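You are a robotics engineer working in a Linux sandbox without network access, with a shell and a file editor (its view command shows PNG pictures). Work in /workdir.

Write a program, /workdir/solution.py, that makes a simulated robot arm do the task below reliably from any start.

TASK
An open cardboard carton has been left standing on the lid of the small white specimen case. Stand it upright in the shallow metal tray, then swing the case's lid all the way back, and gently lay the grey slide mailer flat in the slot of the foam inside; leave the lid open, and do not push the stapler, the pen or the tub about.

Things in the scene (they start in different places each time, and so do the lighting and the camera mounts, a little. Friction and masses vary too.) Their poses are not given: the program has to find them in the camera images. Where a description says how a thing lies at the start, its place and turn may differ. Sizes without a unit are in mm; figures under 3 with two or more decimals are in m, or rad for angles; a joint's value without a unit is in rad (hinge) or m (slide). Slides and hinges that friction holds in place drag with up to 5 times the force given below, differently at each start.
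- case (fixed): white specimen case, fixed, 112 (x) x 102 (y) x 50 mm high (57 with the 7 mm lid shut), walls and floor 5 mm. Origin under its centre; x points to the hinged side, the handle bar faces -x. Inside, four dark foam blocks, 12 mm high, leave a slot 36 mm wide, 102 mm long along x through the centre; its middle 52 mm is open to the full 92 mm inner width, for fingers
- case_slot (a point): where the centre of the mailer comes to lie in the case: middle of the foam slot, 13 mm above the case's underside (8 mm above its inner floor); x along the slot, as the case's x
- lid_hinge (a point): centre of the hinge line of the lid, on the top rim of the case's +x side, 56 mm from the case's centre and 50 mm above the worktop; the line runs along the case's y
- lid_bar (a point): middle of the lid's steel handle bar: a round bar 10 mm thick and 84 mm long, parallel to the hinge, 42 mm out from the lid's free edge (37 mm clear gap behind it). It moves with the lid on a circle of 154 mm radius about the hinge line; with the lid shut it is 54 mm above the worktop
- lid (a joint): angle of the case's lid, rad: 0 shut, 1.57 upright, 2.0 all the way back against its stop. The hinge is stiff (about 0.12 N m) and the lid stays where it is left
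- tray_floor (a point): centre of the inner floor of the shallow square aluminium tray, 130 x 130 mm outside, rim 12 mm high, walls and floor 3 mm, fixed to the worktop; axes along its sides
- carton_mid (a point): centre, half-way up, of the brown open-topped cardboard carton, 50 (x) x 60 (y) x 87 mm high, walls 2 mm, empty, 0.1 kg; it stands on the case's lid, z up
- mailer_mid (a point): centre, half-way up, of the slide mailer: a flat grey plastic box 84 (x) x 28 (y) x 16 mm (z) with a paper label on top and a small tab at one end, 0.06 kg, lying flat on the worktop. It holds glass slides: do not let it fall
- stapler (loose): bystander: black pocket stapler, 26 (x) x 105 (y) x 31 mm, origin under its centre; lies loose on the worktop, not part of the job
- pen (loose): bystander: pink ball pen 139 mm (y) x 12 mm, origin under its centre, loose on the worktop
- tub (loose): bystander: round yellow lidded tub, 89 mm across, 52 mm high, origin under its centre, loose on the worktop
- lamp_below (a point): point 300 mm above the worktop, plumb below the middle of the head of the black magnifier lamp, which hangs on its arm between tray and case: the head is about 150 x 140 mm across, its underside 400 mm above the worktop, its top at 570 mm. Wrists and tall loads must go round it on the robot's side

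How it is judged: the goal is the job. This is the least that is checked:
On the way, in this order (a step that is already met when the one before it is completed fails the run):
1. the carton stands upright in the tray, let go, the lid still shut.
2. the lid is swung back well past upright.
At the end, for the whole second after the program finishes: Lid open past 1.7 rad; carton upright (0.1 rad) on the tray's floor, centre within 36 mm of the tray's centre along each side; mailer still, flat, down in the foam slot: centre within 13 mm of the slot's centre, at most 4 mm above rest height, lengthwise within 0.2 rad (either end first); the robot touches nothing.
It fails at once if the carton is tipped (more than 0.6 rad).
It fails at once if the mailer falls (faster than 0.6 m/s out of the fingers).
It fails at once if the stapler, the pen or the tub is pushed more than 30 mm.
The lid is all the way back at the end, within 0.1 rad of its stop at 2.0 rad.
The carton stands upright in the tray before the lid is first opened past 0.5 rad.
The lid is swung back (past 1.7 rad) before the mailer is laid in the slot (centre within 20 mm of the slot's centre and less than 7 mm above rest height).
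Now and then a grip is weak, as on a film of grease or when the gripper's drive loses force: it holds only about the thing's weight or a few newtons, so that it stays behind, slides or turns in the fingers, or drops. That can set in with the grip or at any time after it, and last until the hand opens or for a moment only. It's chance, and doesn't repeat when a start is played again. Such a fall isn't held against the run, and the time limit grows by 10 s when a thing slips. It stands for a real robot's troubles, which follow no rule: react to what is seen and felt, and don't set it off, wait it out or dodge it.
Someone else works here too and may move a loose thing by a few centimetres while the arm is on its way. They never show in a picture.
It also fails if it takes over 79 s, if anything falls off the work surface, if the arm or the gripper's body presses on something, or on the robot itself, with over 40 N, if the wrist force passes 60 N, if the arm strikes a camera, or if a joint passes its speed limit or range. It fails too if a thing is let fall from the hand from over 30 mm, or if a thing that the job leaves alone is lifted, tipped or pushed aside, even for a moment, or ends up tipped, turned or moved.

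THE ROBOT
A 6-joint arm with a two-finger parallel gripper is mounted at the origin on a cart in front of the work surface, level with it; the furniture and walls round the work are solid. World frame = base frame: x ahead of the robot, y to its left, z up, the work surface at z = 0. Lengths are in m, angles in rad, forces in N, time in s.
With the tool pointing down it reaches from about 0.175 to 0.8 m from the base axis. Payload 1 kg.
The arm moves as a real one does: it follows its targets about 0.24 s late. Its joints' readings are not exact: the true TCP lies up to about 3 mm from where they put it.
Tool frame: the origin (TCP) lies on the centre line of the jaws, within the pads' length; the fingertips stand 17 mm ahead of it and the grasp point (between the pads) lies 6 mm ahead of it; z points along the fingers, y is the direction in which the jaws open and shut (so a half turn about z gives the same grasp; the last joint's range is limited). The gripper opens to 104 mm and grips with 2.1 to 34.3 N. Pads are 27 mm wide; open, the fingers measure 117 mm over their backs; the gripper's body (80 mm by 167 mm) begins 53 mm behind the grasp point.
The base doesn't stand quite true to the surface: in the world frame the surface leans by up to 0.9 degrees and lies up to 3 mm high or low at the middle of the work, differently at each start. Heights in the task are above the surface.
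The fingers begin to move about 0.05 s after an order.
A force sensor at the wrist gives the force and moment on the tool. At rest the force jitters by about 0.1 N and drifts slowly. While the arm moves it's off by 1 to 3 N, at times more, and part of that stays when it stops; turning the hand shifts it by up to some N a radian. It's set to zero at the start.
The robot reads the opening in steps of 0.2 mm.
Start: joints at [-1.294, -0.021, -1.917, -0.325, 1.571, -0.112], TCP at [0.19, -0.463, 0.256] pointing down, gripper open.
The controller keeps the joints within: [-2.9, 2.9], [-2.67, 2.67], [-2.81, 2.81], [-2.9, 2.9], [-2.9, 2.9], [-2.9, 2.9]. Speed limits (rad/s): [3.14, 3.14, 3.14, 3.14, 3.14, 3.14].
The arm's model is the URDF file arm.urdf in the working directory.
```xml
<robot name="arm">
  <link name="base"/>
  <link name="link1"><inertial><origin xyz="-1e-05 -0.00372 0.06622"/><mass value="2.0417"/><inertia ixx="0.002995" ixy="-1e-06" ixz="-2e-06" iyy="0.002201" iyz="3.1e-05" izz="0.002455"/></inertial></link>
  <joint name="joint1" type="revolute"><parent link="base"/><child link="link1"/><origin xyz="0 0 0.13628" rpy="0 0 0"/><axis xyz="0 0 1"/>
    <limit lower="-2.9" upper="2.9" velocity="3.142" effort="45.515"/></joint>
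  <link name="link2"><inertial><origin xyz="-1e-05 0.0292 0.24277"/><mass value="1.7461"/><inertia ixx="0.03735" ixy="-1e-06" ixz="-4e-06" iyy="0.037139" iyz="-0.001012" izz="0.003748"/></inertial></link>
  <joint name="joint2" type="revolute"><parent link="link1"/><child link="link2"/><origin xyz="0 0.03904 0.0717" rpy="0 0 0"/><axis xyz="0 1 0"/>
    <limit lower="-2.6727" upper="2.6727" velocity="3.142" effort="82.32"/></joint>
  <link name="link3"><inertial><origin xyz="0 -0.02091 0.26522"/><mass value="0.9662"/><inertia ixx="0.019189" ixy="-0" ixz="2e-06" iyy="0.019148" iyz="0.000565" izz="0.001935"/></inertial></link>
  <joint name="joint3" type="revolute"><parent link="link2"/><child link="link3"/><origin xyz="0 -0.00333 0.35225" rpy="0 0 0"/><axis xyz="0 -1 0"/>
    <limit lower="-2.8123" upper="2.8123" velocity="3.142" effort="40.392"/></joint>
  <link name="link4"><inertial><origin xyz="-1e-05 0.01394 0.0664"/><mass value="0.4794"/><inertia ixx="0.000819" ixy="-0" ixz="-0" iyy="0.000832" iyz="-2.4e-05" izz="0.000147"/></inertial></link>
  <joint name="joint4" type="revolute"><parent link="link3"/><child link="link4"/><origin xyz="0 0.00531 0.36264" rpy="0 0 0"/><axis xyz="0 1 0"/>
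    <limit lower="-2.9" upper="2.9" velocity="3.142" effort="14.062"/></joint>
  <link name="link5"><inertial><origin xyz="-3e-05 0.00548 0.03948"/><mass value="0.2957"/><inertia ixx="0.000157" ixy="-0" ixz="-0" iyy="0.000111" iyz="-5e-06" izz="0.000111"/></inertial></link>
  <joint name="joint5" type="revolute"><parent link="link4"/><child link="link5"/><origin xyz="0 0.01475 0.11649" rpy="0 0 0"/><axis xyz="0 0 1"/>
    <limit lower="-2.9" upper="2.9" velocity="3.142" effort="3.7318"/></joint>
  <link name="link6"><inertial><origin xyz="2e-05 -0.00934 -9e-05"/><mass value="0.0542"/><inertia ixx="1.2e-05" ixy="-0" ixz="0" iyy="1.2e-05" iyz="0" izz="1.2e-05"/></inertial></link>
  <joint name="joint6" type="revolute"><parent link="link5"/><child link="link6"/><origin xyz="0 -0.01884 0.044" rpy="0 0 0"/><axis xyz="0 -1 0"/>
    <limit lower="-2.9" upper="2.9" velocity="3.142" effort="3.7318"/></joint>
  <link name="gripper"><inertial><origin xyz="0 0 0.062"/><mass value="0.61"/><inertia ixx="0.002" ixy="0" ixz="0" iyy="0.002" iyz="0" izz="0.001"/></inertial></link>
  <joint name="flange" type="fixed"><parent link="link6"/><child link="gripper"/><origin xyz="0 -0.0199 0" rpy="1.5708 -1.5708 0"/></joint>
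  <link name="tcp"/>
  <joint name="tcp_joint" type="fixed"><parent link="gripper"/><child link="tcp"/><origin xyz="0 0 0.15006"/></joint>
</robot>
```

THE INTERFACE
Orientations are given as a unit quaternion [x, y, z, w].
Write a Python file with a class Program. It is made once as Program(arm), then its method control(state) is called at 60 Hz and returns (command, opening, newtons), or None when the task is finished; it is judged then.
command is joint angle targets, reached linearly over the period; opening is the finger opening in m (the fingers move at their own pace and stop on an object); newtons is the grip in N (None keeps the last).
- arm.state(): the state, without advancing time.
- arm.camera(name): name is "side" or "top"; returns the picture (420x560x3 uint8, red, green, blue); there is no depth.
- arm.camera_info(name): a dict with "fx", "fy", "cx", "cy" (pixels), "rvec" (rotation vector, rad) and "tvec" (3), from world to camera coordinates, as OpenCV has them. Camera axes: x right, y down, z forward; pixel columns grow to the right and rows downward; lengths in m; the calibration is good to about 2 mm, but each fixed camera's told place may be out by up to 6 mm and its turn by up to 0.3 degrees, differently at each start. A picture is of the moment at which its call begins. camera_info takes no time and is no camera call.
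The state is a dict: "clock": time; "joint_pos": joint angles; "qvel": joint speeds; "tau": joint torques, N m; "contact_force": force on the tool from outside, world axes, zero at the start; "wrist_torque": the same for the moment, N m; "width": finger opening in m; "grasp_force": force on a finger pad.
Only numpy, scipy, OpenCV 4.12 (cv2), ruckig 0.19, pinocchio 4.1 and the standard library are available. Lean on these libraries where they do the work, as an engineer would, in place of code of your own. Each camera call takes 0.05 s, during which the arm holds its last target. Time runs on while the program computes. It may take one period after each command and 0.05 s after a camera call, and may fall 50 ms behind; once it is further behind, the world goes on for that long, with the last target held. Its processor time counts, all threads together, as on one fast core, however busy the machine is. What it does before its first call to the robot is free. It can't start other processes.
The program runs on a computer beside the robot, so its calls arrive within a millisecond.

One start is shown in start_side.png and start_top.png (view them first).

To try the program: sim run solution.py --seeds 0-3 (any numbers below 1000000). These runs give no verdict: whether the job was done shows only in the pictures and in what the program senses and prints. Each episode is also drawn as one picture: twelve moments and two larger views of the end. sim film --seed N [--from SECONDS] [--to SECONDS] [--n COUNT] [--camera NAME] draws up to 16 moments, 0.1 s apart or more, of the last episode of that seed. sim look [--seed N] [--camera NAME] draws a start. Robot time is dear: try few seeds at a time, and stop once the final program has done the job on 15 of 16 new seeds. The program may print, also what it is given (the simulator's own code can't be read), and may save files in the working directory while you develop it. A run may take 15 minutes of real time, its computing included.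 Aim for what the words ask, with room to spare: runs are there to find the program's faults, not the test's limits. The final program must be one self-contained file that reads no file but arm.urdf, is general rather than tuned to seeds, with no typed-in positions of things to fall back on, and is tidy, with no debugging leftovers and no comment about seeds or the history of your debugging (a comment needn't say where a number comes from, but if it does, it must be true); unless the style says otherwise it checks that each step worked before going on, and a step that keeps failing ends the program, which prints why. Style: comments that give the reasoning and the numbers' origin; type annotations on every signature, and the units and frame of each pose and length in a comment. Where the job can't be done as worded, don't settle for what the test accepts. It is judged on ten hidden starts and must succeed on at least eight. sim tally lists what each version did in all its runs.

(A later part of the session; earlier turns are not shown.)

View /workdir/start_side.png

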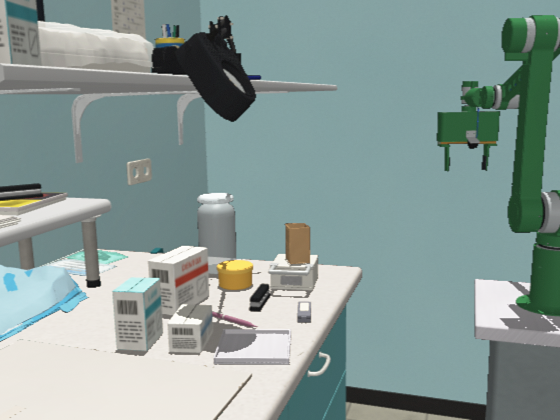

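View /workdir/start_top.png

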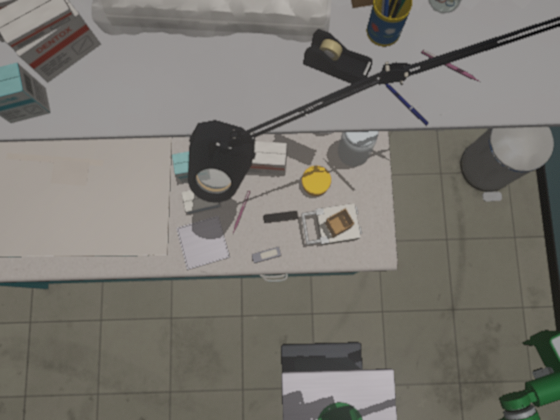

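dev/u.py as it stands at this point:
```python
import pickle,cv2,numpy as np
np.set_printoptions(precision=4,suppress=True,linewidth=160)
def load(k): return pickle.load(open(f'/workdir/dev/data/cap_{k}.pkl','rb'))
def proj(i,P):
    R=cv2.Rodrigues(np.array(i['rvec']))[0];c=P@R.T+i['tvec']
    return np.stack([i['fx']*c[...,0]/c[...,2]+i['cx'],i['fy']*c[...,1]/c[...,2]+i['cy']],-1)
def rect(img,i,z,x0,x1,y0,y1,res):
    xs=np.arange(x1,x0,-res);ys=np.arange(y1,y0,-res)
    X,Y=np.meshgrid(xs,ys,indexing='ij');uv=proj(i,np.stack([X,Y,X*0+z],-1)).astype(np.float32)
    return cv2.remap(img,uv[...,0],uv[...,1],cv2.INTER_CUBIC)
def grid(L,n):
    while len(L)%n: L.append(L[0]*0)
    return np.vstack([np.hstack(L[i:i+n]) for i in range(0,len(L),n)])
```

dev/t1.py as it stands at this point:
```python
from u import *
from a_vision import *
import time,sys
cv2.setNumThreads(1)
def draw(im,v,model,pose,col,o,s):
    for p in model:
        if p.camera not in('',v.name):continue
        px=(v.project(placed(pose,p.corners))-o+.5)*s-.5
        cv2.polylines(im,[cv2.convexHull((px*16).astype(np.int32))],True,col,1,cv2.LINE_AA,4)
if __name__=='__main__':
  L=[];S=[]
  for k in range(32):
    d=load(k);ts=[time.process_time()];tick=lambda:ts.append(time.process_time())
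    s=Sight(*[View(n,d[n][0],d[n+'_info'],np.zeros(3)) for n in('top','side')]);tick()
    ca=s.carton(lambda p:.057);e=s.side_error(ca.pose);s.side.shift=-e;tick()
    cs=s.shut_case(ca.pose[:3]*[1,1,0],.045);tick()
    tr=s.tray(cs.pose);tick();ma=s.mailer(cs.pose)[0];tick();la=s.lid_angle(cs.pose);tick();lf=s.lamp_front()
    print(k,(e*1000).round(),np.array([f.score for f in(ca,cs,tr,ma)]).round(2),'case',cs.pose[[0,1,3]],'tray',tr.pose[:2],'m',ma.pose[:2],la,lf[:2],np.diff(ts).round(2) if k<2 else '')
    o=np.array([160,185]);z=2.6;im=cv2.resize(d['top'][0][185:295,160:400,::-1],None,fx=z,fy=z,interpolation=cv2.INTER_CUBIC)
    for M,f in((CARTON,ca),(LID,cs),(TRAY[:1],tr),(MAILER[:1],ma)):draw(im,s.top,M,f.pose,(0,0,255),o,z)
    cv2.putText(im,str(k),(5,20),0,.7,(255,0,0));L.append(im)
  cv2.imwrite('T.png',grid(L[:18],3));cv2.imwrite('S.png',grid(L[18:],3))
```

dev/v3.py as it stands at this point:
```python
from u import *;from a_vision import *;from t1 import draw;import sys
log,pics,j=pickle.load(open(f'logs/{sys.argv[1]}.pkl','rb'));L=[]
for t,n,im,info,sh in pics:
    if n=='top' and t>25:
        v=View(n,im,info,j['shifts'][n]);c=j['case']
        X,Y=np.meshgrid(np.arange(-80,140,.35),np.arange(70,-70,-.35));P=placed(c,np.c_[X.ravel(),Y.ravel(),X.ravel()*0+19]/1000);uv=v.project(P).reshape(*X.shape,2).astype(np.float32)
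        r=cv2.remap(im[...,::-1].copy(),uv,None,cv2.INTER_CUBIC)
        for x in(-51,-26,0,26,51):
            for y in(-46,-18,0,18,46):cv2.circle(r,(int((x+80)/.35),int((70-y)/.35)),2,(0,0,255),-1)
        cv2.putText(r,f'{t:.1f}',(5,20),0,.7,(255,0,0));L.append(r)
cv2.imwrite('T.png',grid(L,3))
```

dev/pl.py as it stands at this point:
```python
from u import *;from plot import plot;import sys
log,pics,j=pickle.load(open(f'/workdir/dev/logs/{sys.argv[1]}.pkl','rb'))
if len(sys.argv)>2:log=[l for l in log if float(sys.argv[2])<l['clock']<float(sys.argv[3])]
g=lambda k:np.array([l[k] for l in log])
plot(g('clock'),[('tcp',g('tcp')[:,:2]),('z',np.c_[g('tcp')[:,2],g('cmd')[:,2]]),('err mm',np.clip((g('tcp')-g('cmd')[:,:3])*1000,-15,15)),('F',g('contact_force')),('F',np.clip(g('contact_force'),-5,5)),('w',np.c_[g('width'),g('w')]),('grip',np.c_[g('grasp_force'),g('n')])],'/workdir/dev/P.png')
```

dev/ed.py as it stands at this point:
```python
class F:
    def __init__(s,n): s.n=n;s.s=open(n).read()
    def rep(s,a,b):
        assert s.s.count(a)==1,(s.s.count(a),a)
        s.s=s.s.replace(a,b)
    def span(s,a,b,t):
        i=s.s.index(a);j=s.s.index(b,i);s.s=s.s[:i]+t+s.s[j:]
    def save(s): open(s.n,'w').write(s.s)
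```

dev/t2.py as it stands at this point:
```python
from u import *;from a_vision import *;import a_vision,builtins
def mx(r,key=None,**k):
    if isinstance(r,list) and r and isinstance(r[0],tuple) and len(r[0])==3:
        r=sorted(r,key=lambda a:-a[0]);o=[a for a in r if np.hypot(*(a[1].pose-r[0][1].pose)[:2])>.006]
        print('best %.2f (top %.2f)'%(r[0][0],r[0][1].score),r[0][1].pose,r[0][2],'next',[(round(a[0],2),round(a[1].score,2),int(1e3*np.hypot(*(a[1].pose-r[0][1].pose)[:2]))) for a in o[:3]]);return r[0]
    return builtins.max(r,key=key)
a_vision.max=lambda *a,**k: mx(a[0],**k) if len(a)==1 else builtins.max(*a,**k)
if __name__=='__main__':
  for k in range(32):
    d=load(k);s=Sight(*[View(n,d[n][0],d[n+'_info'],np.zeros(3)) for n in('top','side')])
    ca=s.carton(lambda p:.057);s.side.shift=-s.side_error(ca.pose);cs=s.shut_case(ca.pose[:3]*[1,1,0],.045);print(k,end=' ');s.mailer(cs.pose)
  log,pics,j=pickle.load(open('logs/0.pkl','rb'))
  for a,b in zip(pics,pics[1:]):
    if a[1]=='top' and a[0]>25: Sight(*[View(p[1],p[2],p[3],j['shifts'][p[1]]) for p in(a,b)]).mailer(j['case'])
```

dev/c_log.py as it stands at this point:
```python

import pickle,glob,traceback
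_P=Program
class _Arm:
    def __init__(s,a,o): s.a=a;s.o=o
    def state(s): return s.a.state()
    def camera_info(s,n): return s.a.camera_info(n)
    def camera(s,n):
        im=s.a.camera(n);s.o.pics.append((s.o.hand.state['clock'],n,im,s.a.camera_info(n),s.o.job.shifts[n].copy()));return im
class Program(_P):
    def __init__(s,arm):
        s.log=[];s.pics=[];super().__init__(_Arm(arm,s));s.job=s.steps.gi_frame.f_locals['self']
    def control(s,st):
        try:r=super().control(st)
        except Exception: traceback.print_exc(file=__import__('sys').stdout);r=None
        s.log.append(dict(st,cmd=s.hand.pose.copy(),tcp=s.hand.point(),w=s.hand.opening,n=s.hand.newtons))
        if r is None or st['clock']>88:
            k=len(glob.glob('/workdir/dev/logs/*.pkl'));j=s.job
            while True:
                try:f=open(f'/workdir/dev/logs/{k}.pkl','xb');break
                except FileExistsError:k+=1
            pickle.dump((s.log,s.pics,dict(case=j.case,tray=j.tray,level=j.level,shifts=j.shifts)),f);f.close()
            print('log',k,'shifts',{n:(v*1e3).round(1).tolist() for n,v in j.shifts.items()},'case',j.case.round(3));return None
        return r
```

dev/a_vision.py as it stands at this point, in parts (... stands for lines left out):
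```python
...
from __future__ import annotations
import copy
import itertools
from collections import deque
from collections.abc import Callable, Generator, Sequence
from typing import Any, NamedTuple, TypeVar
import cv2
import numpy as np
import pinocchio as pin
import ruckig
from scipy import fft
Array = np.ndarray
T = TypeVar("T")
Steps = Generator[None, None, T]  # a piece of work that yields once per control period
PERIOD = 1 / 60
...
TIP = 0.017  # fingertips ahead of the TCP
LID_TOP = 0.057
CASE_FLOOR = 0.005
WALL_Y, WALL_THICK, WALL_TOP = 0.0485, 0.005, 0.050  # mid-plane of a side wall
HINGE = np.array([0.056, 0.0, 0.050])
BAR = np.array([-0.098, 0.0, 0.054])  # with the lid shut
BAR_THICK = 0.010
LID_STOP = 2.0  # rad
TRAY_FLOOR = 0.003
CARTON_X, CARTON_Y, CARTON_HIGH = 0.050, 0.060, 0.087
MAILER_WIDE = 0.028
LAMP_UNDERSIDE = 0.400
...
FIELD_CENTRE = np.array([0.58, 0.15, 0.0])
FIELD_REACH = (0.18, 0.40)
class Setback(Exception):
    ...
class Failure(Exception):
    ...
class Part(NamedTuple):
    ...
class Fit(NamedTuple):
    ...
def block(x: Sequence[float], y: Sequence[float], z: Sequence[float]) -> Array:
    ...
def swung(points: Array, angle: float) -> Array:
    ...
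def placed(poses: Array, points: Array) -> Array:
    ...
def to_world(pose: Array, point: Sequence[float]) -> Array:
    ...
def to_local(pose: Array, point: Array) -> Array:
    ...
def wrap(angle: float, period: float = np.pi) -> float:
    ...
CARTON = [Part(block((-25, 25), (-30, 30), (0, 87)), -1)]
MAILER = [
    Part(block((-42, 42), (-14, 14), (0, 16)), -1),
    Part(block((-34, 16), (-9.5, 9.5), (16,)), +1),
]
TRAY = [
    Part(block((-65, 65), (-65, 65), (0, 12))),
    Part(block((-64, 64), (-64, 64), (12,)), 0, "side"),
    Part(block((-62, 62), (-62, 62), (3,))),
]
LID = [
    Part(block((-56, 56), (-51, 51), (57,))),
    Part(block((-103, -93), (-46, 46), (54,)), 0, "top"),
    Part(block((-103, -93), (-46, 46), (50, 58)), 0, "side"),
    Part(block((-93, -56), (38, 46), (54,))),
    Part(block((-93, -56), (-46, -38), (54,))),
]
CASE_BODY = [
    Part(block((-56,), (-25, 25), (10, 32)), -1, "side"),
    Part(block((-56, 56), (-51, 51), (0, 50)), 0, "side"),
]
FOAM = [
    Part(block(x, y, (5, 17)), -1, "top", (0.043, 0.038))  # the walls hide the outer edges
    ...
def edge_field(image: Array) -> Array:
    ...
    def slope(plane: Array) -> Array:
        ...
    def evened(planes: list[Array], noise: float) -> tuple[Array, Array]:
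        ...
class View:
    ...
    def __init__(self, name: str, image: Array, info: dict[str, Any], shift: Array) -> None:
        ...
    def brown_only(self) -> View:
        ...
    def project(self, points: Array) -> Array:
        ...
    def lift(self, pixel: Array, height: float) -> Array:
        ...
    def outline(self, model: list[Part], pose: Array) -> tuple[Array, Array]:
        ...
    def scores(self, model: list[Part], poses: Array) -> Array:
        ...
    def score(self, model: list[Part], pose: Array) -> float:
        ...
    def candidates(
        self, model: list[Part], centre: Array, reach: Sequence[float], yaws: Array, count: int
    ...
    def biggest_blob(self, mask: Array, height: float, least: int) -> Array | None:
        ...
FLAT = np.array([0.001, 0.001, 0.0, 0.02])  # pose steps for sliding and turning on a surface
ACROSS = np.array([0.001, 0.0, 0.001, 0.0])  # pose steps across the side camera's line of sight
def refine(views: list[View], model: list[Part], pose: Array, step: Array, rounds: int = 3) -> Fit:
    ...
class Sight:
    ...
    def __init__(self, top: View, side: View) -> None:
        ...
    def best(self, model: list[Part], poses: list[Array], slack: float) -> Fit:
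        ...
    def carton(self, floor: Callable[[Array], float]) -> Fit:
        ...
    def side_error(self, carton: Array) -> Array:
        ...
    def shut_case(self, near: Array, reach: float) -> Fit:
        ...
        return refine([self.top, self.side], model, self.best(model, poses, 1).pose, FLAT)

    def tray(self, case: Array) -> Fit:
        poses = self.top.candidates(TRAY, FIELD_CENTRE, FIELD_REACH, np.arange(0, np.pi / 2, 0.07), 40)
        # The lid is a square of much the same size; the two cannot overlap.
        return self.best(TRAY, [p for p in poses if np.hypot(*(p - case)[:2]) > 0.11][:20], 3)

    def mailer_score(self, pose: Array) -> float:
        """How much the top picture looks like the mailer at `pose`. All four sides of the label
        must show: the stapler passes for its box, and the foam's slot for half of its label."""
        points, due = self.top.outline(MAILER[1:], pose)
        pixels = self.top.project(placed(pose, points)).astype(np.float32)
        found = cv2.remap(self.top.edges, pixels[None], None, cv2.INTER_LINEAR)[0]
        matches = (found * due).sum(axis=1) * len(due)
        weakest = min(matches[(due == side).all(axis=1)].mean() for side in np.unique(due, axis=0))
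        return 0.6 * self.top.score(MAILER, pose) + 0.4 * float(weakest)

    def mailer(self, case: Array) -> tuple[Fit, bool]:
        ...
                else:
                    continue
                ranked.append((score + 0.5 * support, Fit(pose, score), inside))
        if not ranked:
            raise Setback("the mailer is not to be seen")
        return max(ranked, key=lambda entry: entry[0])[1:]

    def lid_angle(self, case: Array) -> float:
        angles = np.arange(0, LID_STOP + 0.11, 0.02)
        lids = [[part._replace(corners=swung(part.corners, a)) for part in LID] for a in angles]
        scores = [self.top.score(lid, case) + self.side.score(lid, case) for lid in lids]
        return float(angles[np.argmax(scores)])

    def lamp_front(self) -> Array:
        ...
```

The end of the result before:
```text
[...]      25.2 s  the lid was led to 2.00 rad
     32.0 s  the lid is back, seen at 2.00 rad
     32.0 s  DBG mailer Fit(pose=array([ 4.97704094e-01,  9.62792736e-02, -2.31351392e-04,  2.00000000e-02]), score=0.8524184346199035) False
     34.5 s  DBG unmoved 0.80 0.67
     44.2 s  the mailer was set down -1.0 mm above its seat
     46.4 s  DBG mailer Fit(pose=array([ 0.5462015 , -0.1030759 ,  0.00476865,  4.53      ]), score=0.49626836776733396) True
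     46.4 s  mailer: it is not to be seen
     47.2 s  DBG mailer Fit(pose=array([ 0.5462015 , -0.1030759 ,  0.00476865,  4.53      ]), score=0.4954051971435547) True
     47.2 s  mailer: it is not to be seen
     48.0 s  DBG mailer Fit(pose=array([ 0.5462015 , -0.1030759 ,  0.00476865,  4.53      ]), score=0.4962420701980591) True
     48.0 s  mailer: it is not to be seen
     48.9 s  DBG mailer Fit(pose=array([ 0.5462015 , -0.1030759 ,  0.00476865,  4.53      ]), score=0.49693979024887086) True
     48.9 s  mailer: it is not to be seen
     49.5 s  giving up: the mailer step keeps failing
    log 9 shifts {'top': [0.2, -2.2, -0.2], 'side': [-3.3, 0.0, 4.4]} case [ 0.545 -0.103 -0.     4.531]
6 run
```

```bash
cd /workdir/dev; cat > v3.py <<'E'
from u import *;from a_vision import *;from t1 import draw;import sys
L=[]
for k in sys.argv[1:]:
    log,pics,j=pickle.load(open(f'logs/{k}.pkl','rb'))
    t,n,im,info,sh=[p for p in pics if p[1]=='top'][-1]
    v=View(n,im,info,j['shifts'][n]);c=j['case']
    X,Y=np.meshgrid(np.arange(-70,90,.35),np.arange(70,-70,-.35));P=placed(c,np.c_[X.ravel(),Y.ravel(),X.ravel()*0+19]/1000);uv=v.project(P).reshape(*X.shape,2).astype(np.float32)
    r=cv2.remap(im[...,::-1].copy(),uv,None,cv2.INTER_CUBIC)
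    for x in(-51,-26,0,26,51):
        for y in(-46,-18,0,18,46):cv2.circle(r,(int((x+70)/.35),int((70-y)/.35)),2,(0,0,255),-1)
    cv2.putText(r,f'{k}',(5,20),0,.7,(255,0,0));L.append(r)
cv2.imwrite('T.png',grid(L,4))
E
python3 v3.py 1 2 3 4 5 6 7 8 9 10; python3 pl.py 8 3 21; cp P.png P2.png; python3 pl.py 6 32 45
```

View /workdir/dev/T.png

View /workdir/dev/P2.png

View /workdir/dev/P.png

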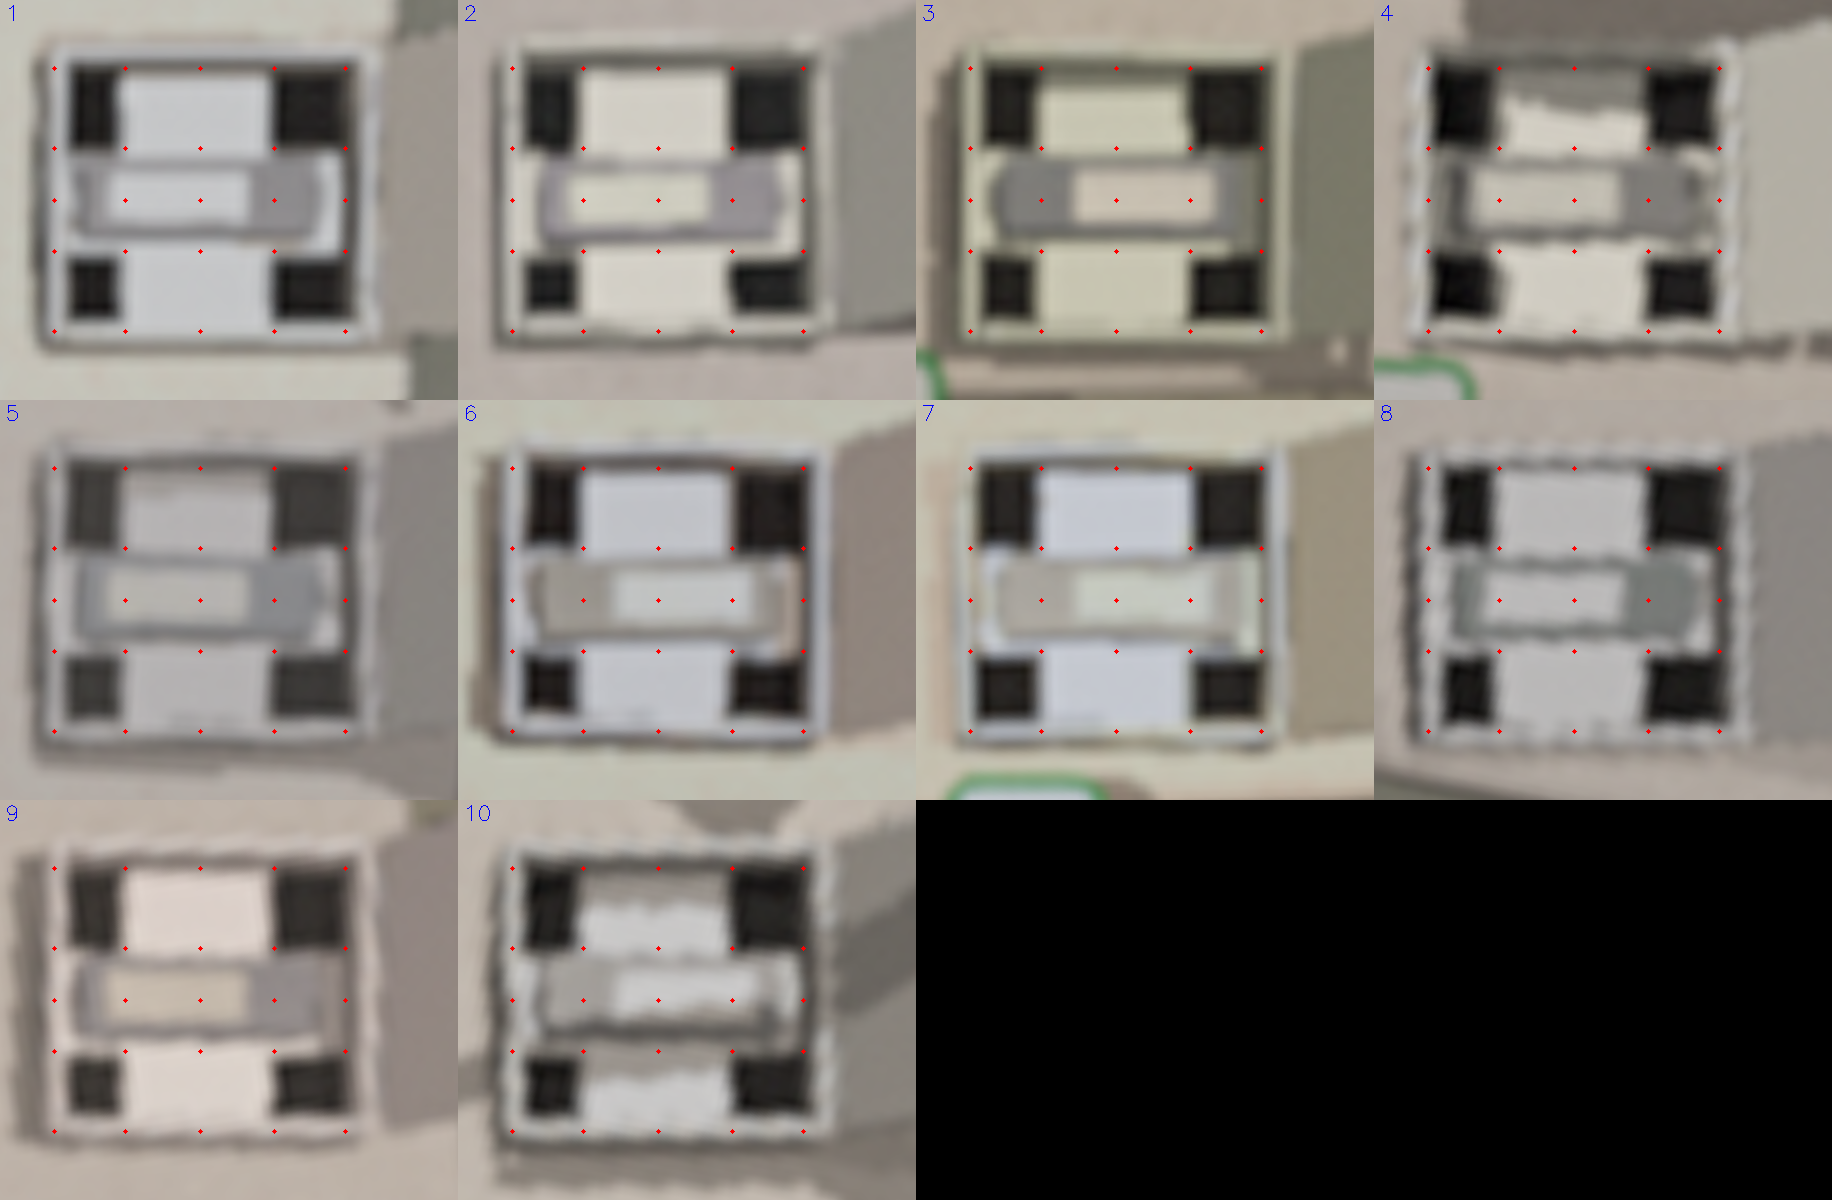

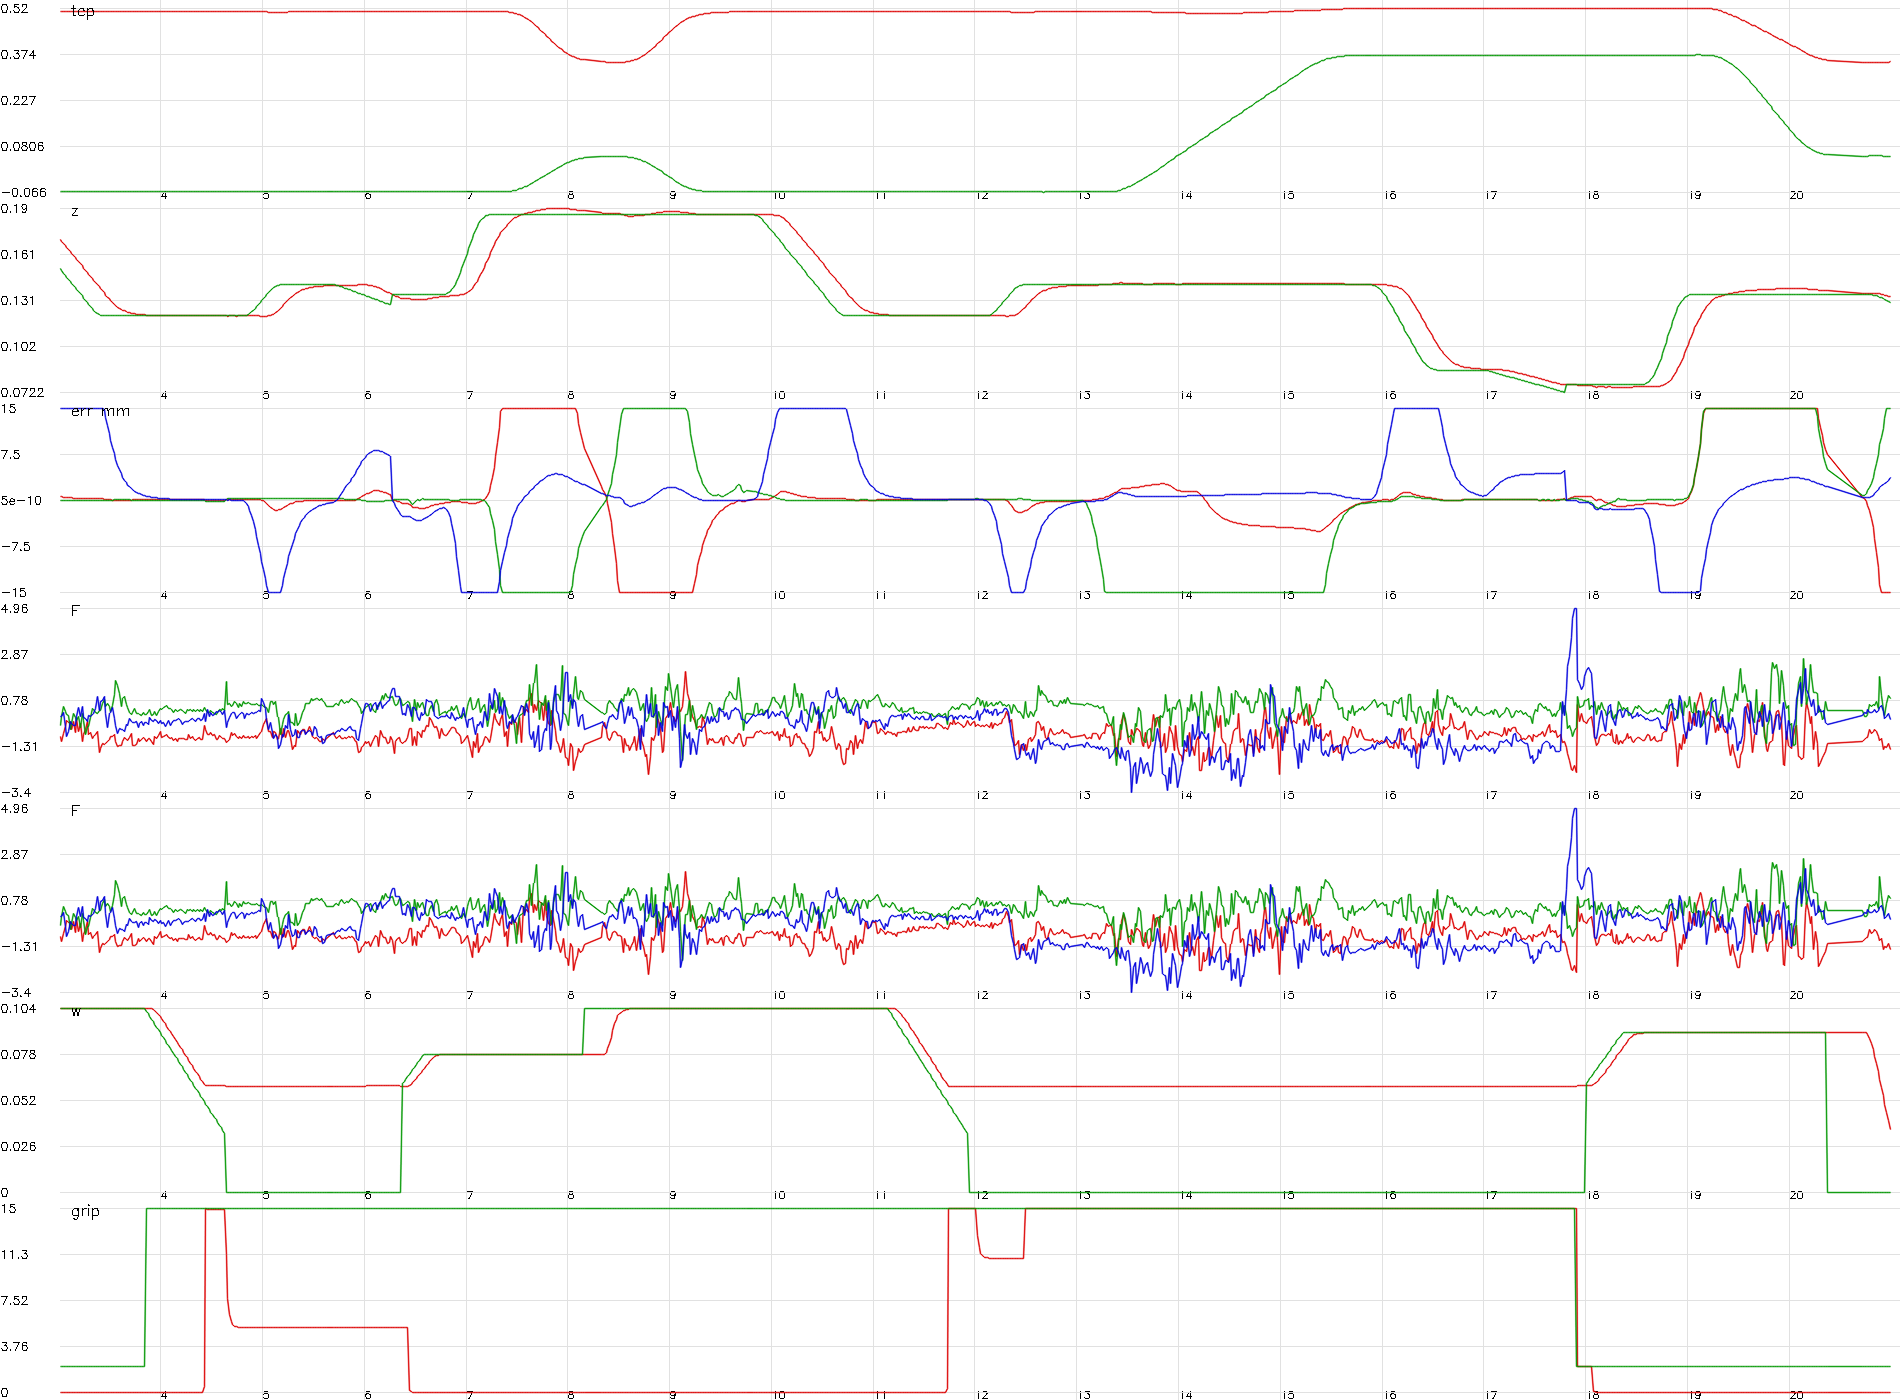

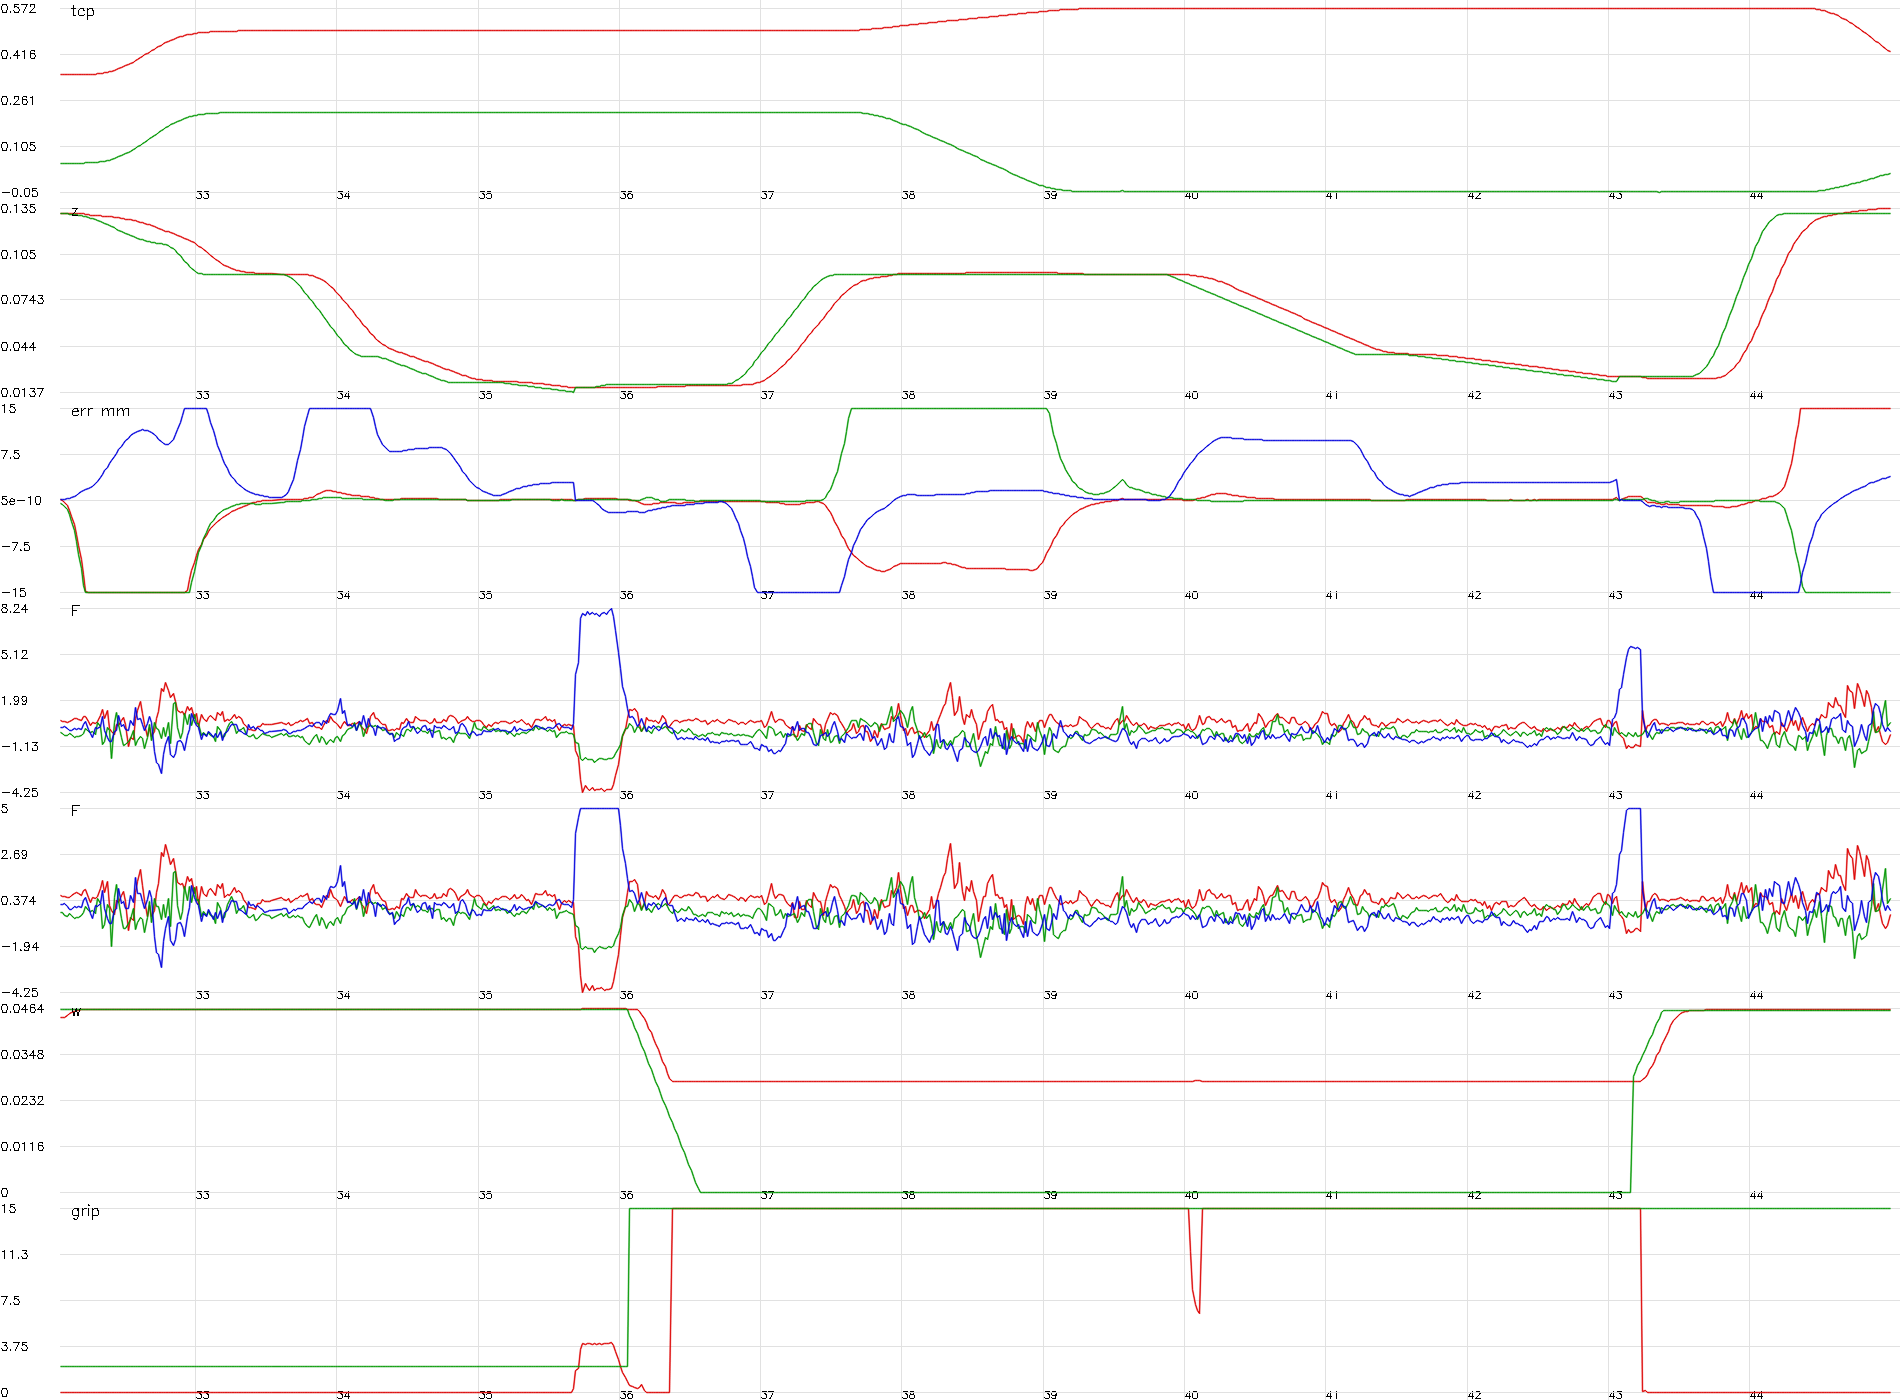

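```bash
cd /workdir/dev; python3 - <<'E'
from ed import F
f=F('a_vision.py')
f.rep('''TRAY = [''','''# In the case its ends merge with the foam; only the middle stands out against the white floor.
MAILER_IN_CASE = [MAILER[0]._replace(within=(0.024, np.inf)), MAILER[1]]
TRAY = [''')
f.span("    def mailer_score(","    def lid_angle",'''    def weakest_label_side(self, pose: Array) -> float:
        """Score of the worst of the four sides of the label, for the mailer at `pose`. The
        stapler passes for the mailer's box, and many a bright strip for part of its label."""
        points, due = self.top.outline(MAILER[1:], pose)
        pixels = self.top.project(placed(pose, points)).astype(np.float32)
        found = cv2.remap(self.top.edges, pixels[None], None, cv2.INTER_LINEAR)[0]
        matches = (found * due).sum(axis=1) * len(due)
        return float(min(matches[(due == side).all(axis=1)].mean() for side in np.unique(due, axis=0)))

    def mailer_in_case(self, case: Array) -> Fit:
        """The best match for the mailer between the walls of the open case."""
        floor = to_world(case, (0, 0, CASE_FLOOR))
        best = Fit(case, 0.0)
        for rough in self.top.candidates(MAILER_IN_CASE, floor, (0.04, 0.04), MAILER_YAWS, 14):
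            pose, score = refine([self.top], MAILER_IN_CASE, rough, FLAT)
            score = 0.7 * score + 0.3 * self.weakest_label_side(pose)
            corners = np.abs([to_local(case, p)[:2] for p in placed(pose, MAILER[0].corners)])
            if score > best.score and np.all(corners < (0.054, 0.049)):  # 3 mm for the camera
                best = Fit(pose, score)
        return best

    def mailer_on_worktop(self, case: Array, tray: Array) -> Fit:
        """The best match for the mailer anywhere but on the case or by the carton in the tray."""
        best = Fit(case, 0.0)
        worktop = np.append(FIELD_CENTRE[:2], case[2])
        for rough in self.top.candidates(MAILER, worktop, FIELD_REACH, MAILER_YAWS, 20):
            if all(np.any(np.abs(to_local(taken, rough)[:2]) > 0.055) for taken in (case, tray)):
                pose, above = refine([self.top], MAILER, rough, FLAT)
                beside = refine([self.side], MAILER, pose, 1.5 * ACROSS, 2).score
                # The side camera counts for less, as the carton often hides the mailer from it.
                score = 0.4 * above + 0.3 * self.weakest_label_side(pose) + 0.3 * beside
                if score > best.score:
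                    best = Fit(pose, score)
        return best

''')
f.rep('''TRAY = [''','''MAILER_YAWS = np.arange(0, 2 * np.pi, 0.13)  # a step moves its ends by under two pixels
TRAY = [''')
f.save()
E
cat > t2.py <<'E'
from u import *;from a_vision import *;import glob,sys
for k in range(int(sys.argv[1]),len(glob.glob('logs/*'))):
  log,pics,j=pickle.load(open(f'logs/{k}.pkl','rb'))
  for a,b in zip(pics,pics[1:]):
    if a[1]=='top' and a[0]>29:
        s=Sight(*[View(p[1],p[2],p[3],j['shifts'][p[1]]) for p in(a,b)]);i=s.mailer_in_case(j['case']);o=s.mailer_on_worktop(j['case'],j['tray'])
        print(k,round(a[0]),'in %.2f'%i.score,(to_local(j['case'],i.pose)[:2]*1e3).round(1),'%.2f'%wrap(i.pose[3]-j['case'][3]),'out %.2f'%o.score,o.pose[:2],'lid',s.lid_angle(j['case']))
E
python3 t2.py 0
```

```text
0 31 in 0.43 [ 7.6 32.7] 0.04 out 1.13 [0.5099 0.1766] lid 2.0
0 45 in 1.00 [ 0.8 -2.2] 0.00 out 0.35 [ 0.5323 -0.1303] lid 2.0
0 57 in 1.02 [ 1.  -4.2] -0.04 out 0.34 [ 0.5323 -0.1305] lid 2.0
0 65 in 0.98 [ 0.7 -7. ] 0.00 out 0.35 [ 0.5323 -0.1308] lid 2.0
0 72 in 1.02 [ 0.8 -5. ] 0.05 out 0.35 [ 0.5323 -0.1305] lid 2.0
0 80 in 0.99 [ 3.7 -1.9] 0.07 out 0.35 [ 0.5323 -0.1305] lid 2.0
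1 31 in 0.00 [0. 0.] 0.00 out 0.95 [0.6134 0.1114] lid 2.0
1 45 in 0.94 [-0.3  0.9] 0.00 out 0.34 [0.5469 0.4785] lid 2.0
2 33 in 0.00 [0. 0.] 0.00 out 0.93 [0.5052 0.1987] lid 2.0
2 47 in 0.87 [1.1 0.2] 0.03 out 0.33 [ 0.5861 -0.1566] lid 2.0
3 32 in 0.38 [ 8.1 32.7] 0.05 out 0.99 [0.5279 0.0887] lid 2.0
3 45 in 0.97 [1.1 1.3] 0.01 out 0.39 [0.6353 0.4039] lid 2.0
4 39 in 0.00 [0. 0.] 0.00 out 0.92 [0.5288 0.1983] lid 2.0
4 53 in 0.94 [-1.4  0.6] 0.01 out 0.34 [ 0.4862 -0.1461] lid 2.0
5 31 in 0.00 [0. 0.] 0.00 out 0.82 [0.5872 0.1135] lid 2.0
5 45 in 0.94 [0.6 1.2] -0.03 out 0.33 [0.6465 0.4149] lid 2.0
6 32 in 0.00 [0. 0.] 0.00 out 1.04 [0.4956 0.2193] lid 2.02
6 45 in 0.95 [-0.6  1. ] 0.01 out 0.32 [0.6398 0.398 ] lid 2.02
7 31 in 0.00 [0. 0.] 0.00 out 0.88 [0.6149 0.053 ] lid 2.0
7 45 in 0.87 [-0.5  1.2] 0.01 out 0.34 [0.6399 0.3878] lid 2.0
8 38 in 0.00 [0. 0.] 0.00 out 1.08 [0.5423 0.1175] lid 2.02
8 52 in 0.94 [0.8 0.6] -0.02 out 0.52 [0.7055 0.1947] lid 2.02
9 32 in 0.00 [0. 0.] 0.00 out 0.84 [0.4977 0.0963] lid 2.02
9 46 in 0.75 [-0.1  0.9] -0.01 out 0.17 [0.442  0.0523] lid 2.02
9 47 in 0.75 [-0.1  0.9] -0.01 out 0.22 [ 0.429  -0.0181] lid 2.02
9 48 in 0.75 [-0.1  0.9] -0.01 out 0.22 [ 0.429  -0.0181] lid 2.02
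9 49 in 0.75 [-0.1  0.9] -0.01 out 0.23 [ 0.429  -0.0176] lid 2.02
9 50 in 0.75 [-0.1  0.9] -0.01 out 0.22 [ 0.429  -0.0181] lid 2.02
10 32 in 0.00 [0. 0.] 0.00 out 0.63 [0.5896 0.1466] lid 1.96
10 46 in 0.80 [-0.2  1.3] 0.00 out 0.32 [0.6414 0.3825] lid 1.96
10 51 in 0.80 [-0.2  1.3] 0.00 out 0.32 [0.6414 0.3825] lid 1.96
10 56 in 0.80 [-0.2  1.3] 0.00 out 0.32 [0.6419 0.3795] lid 1.96
```

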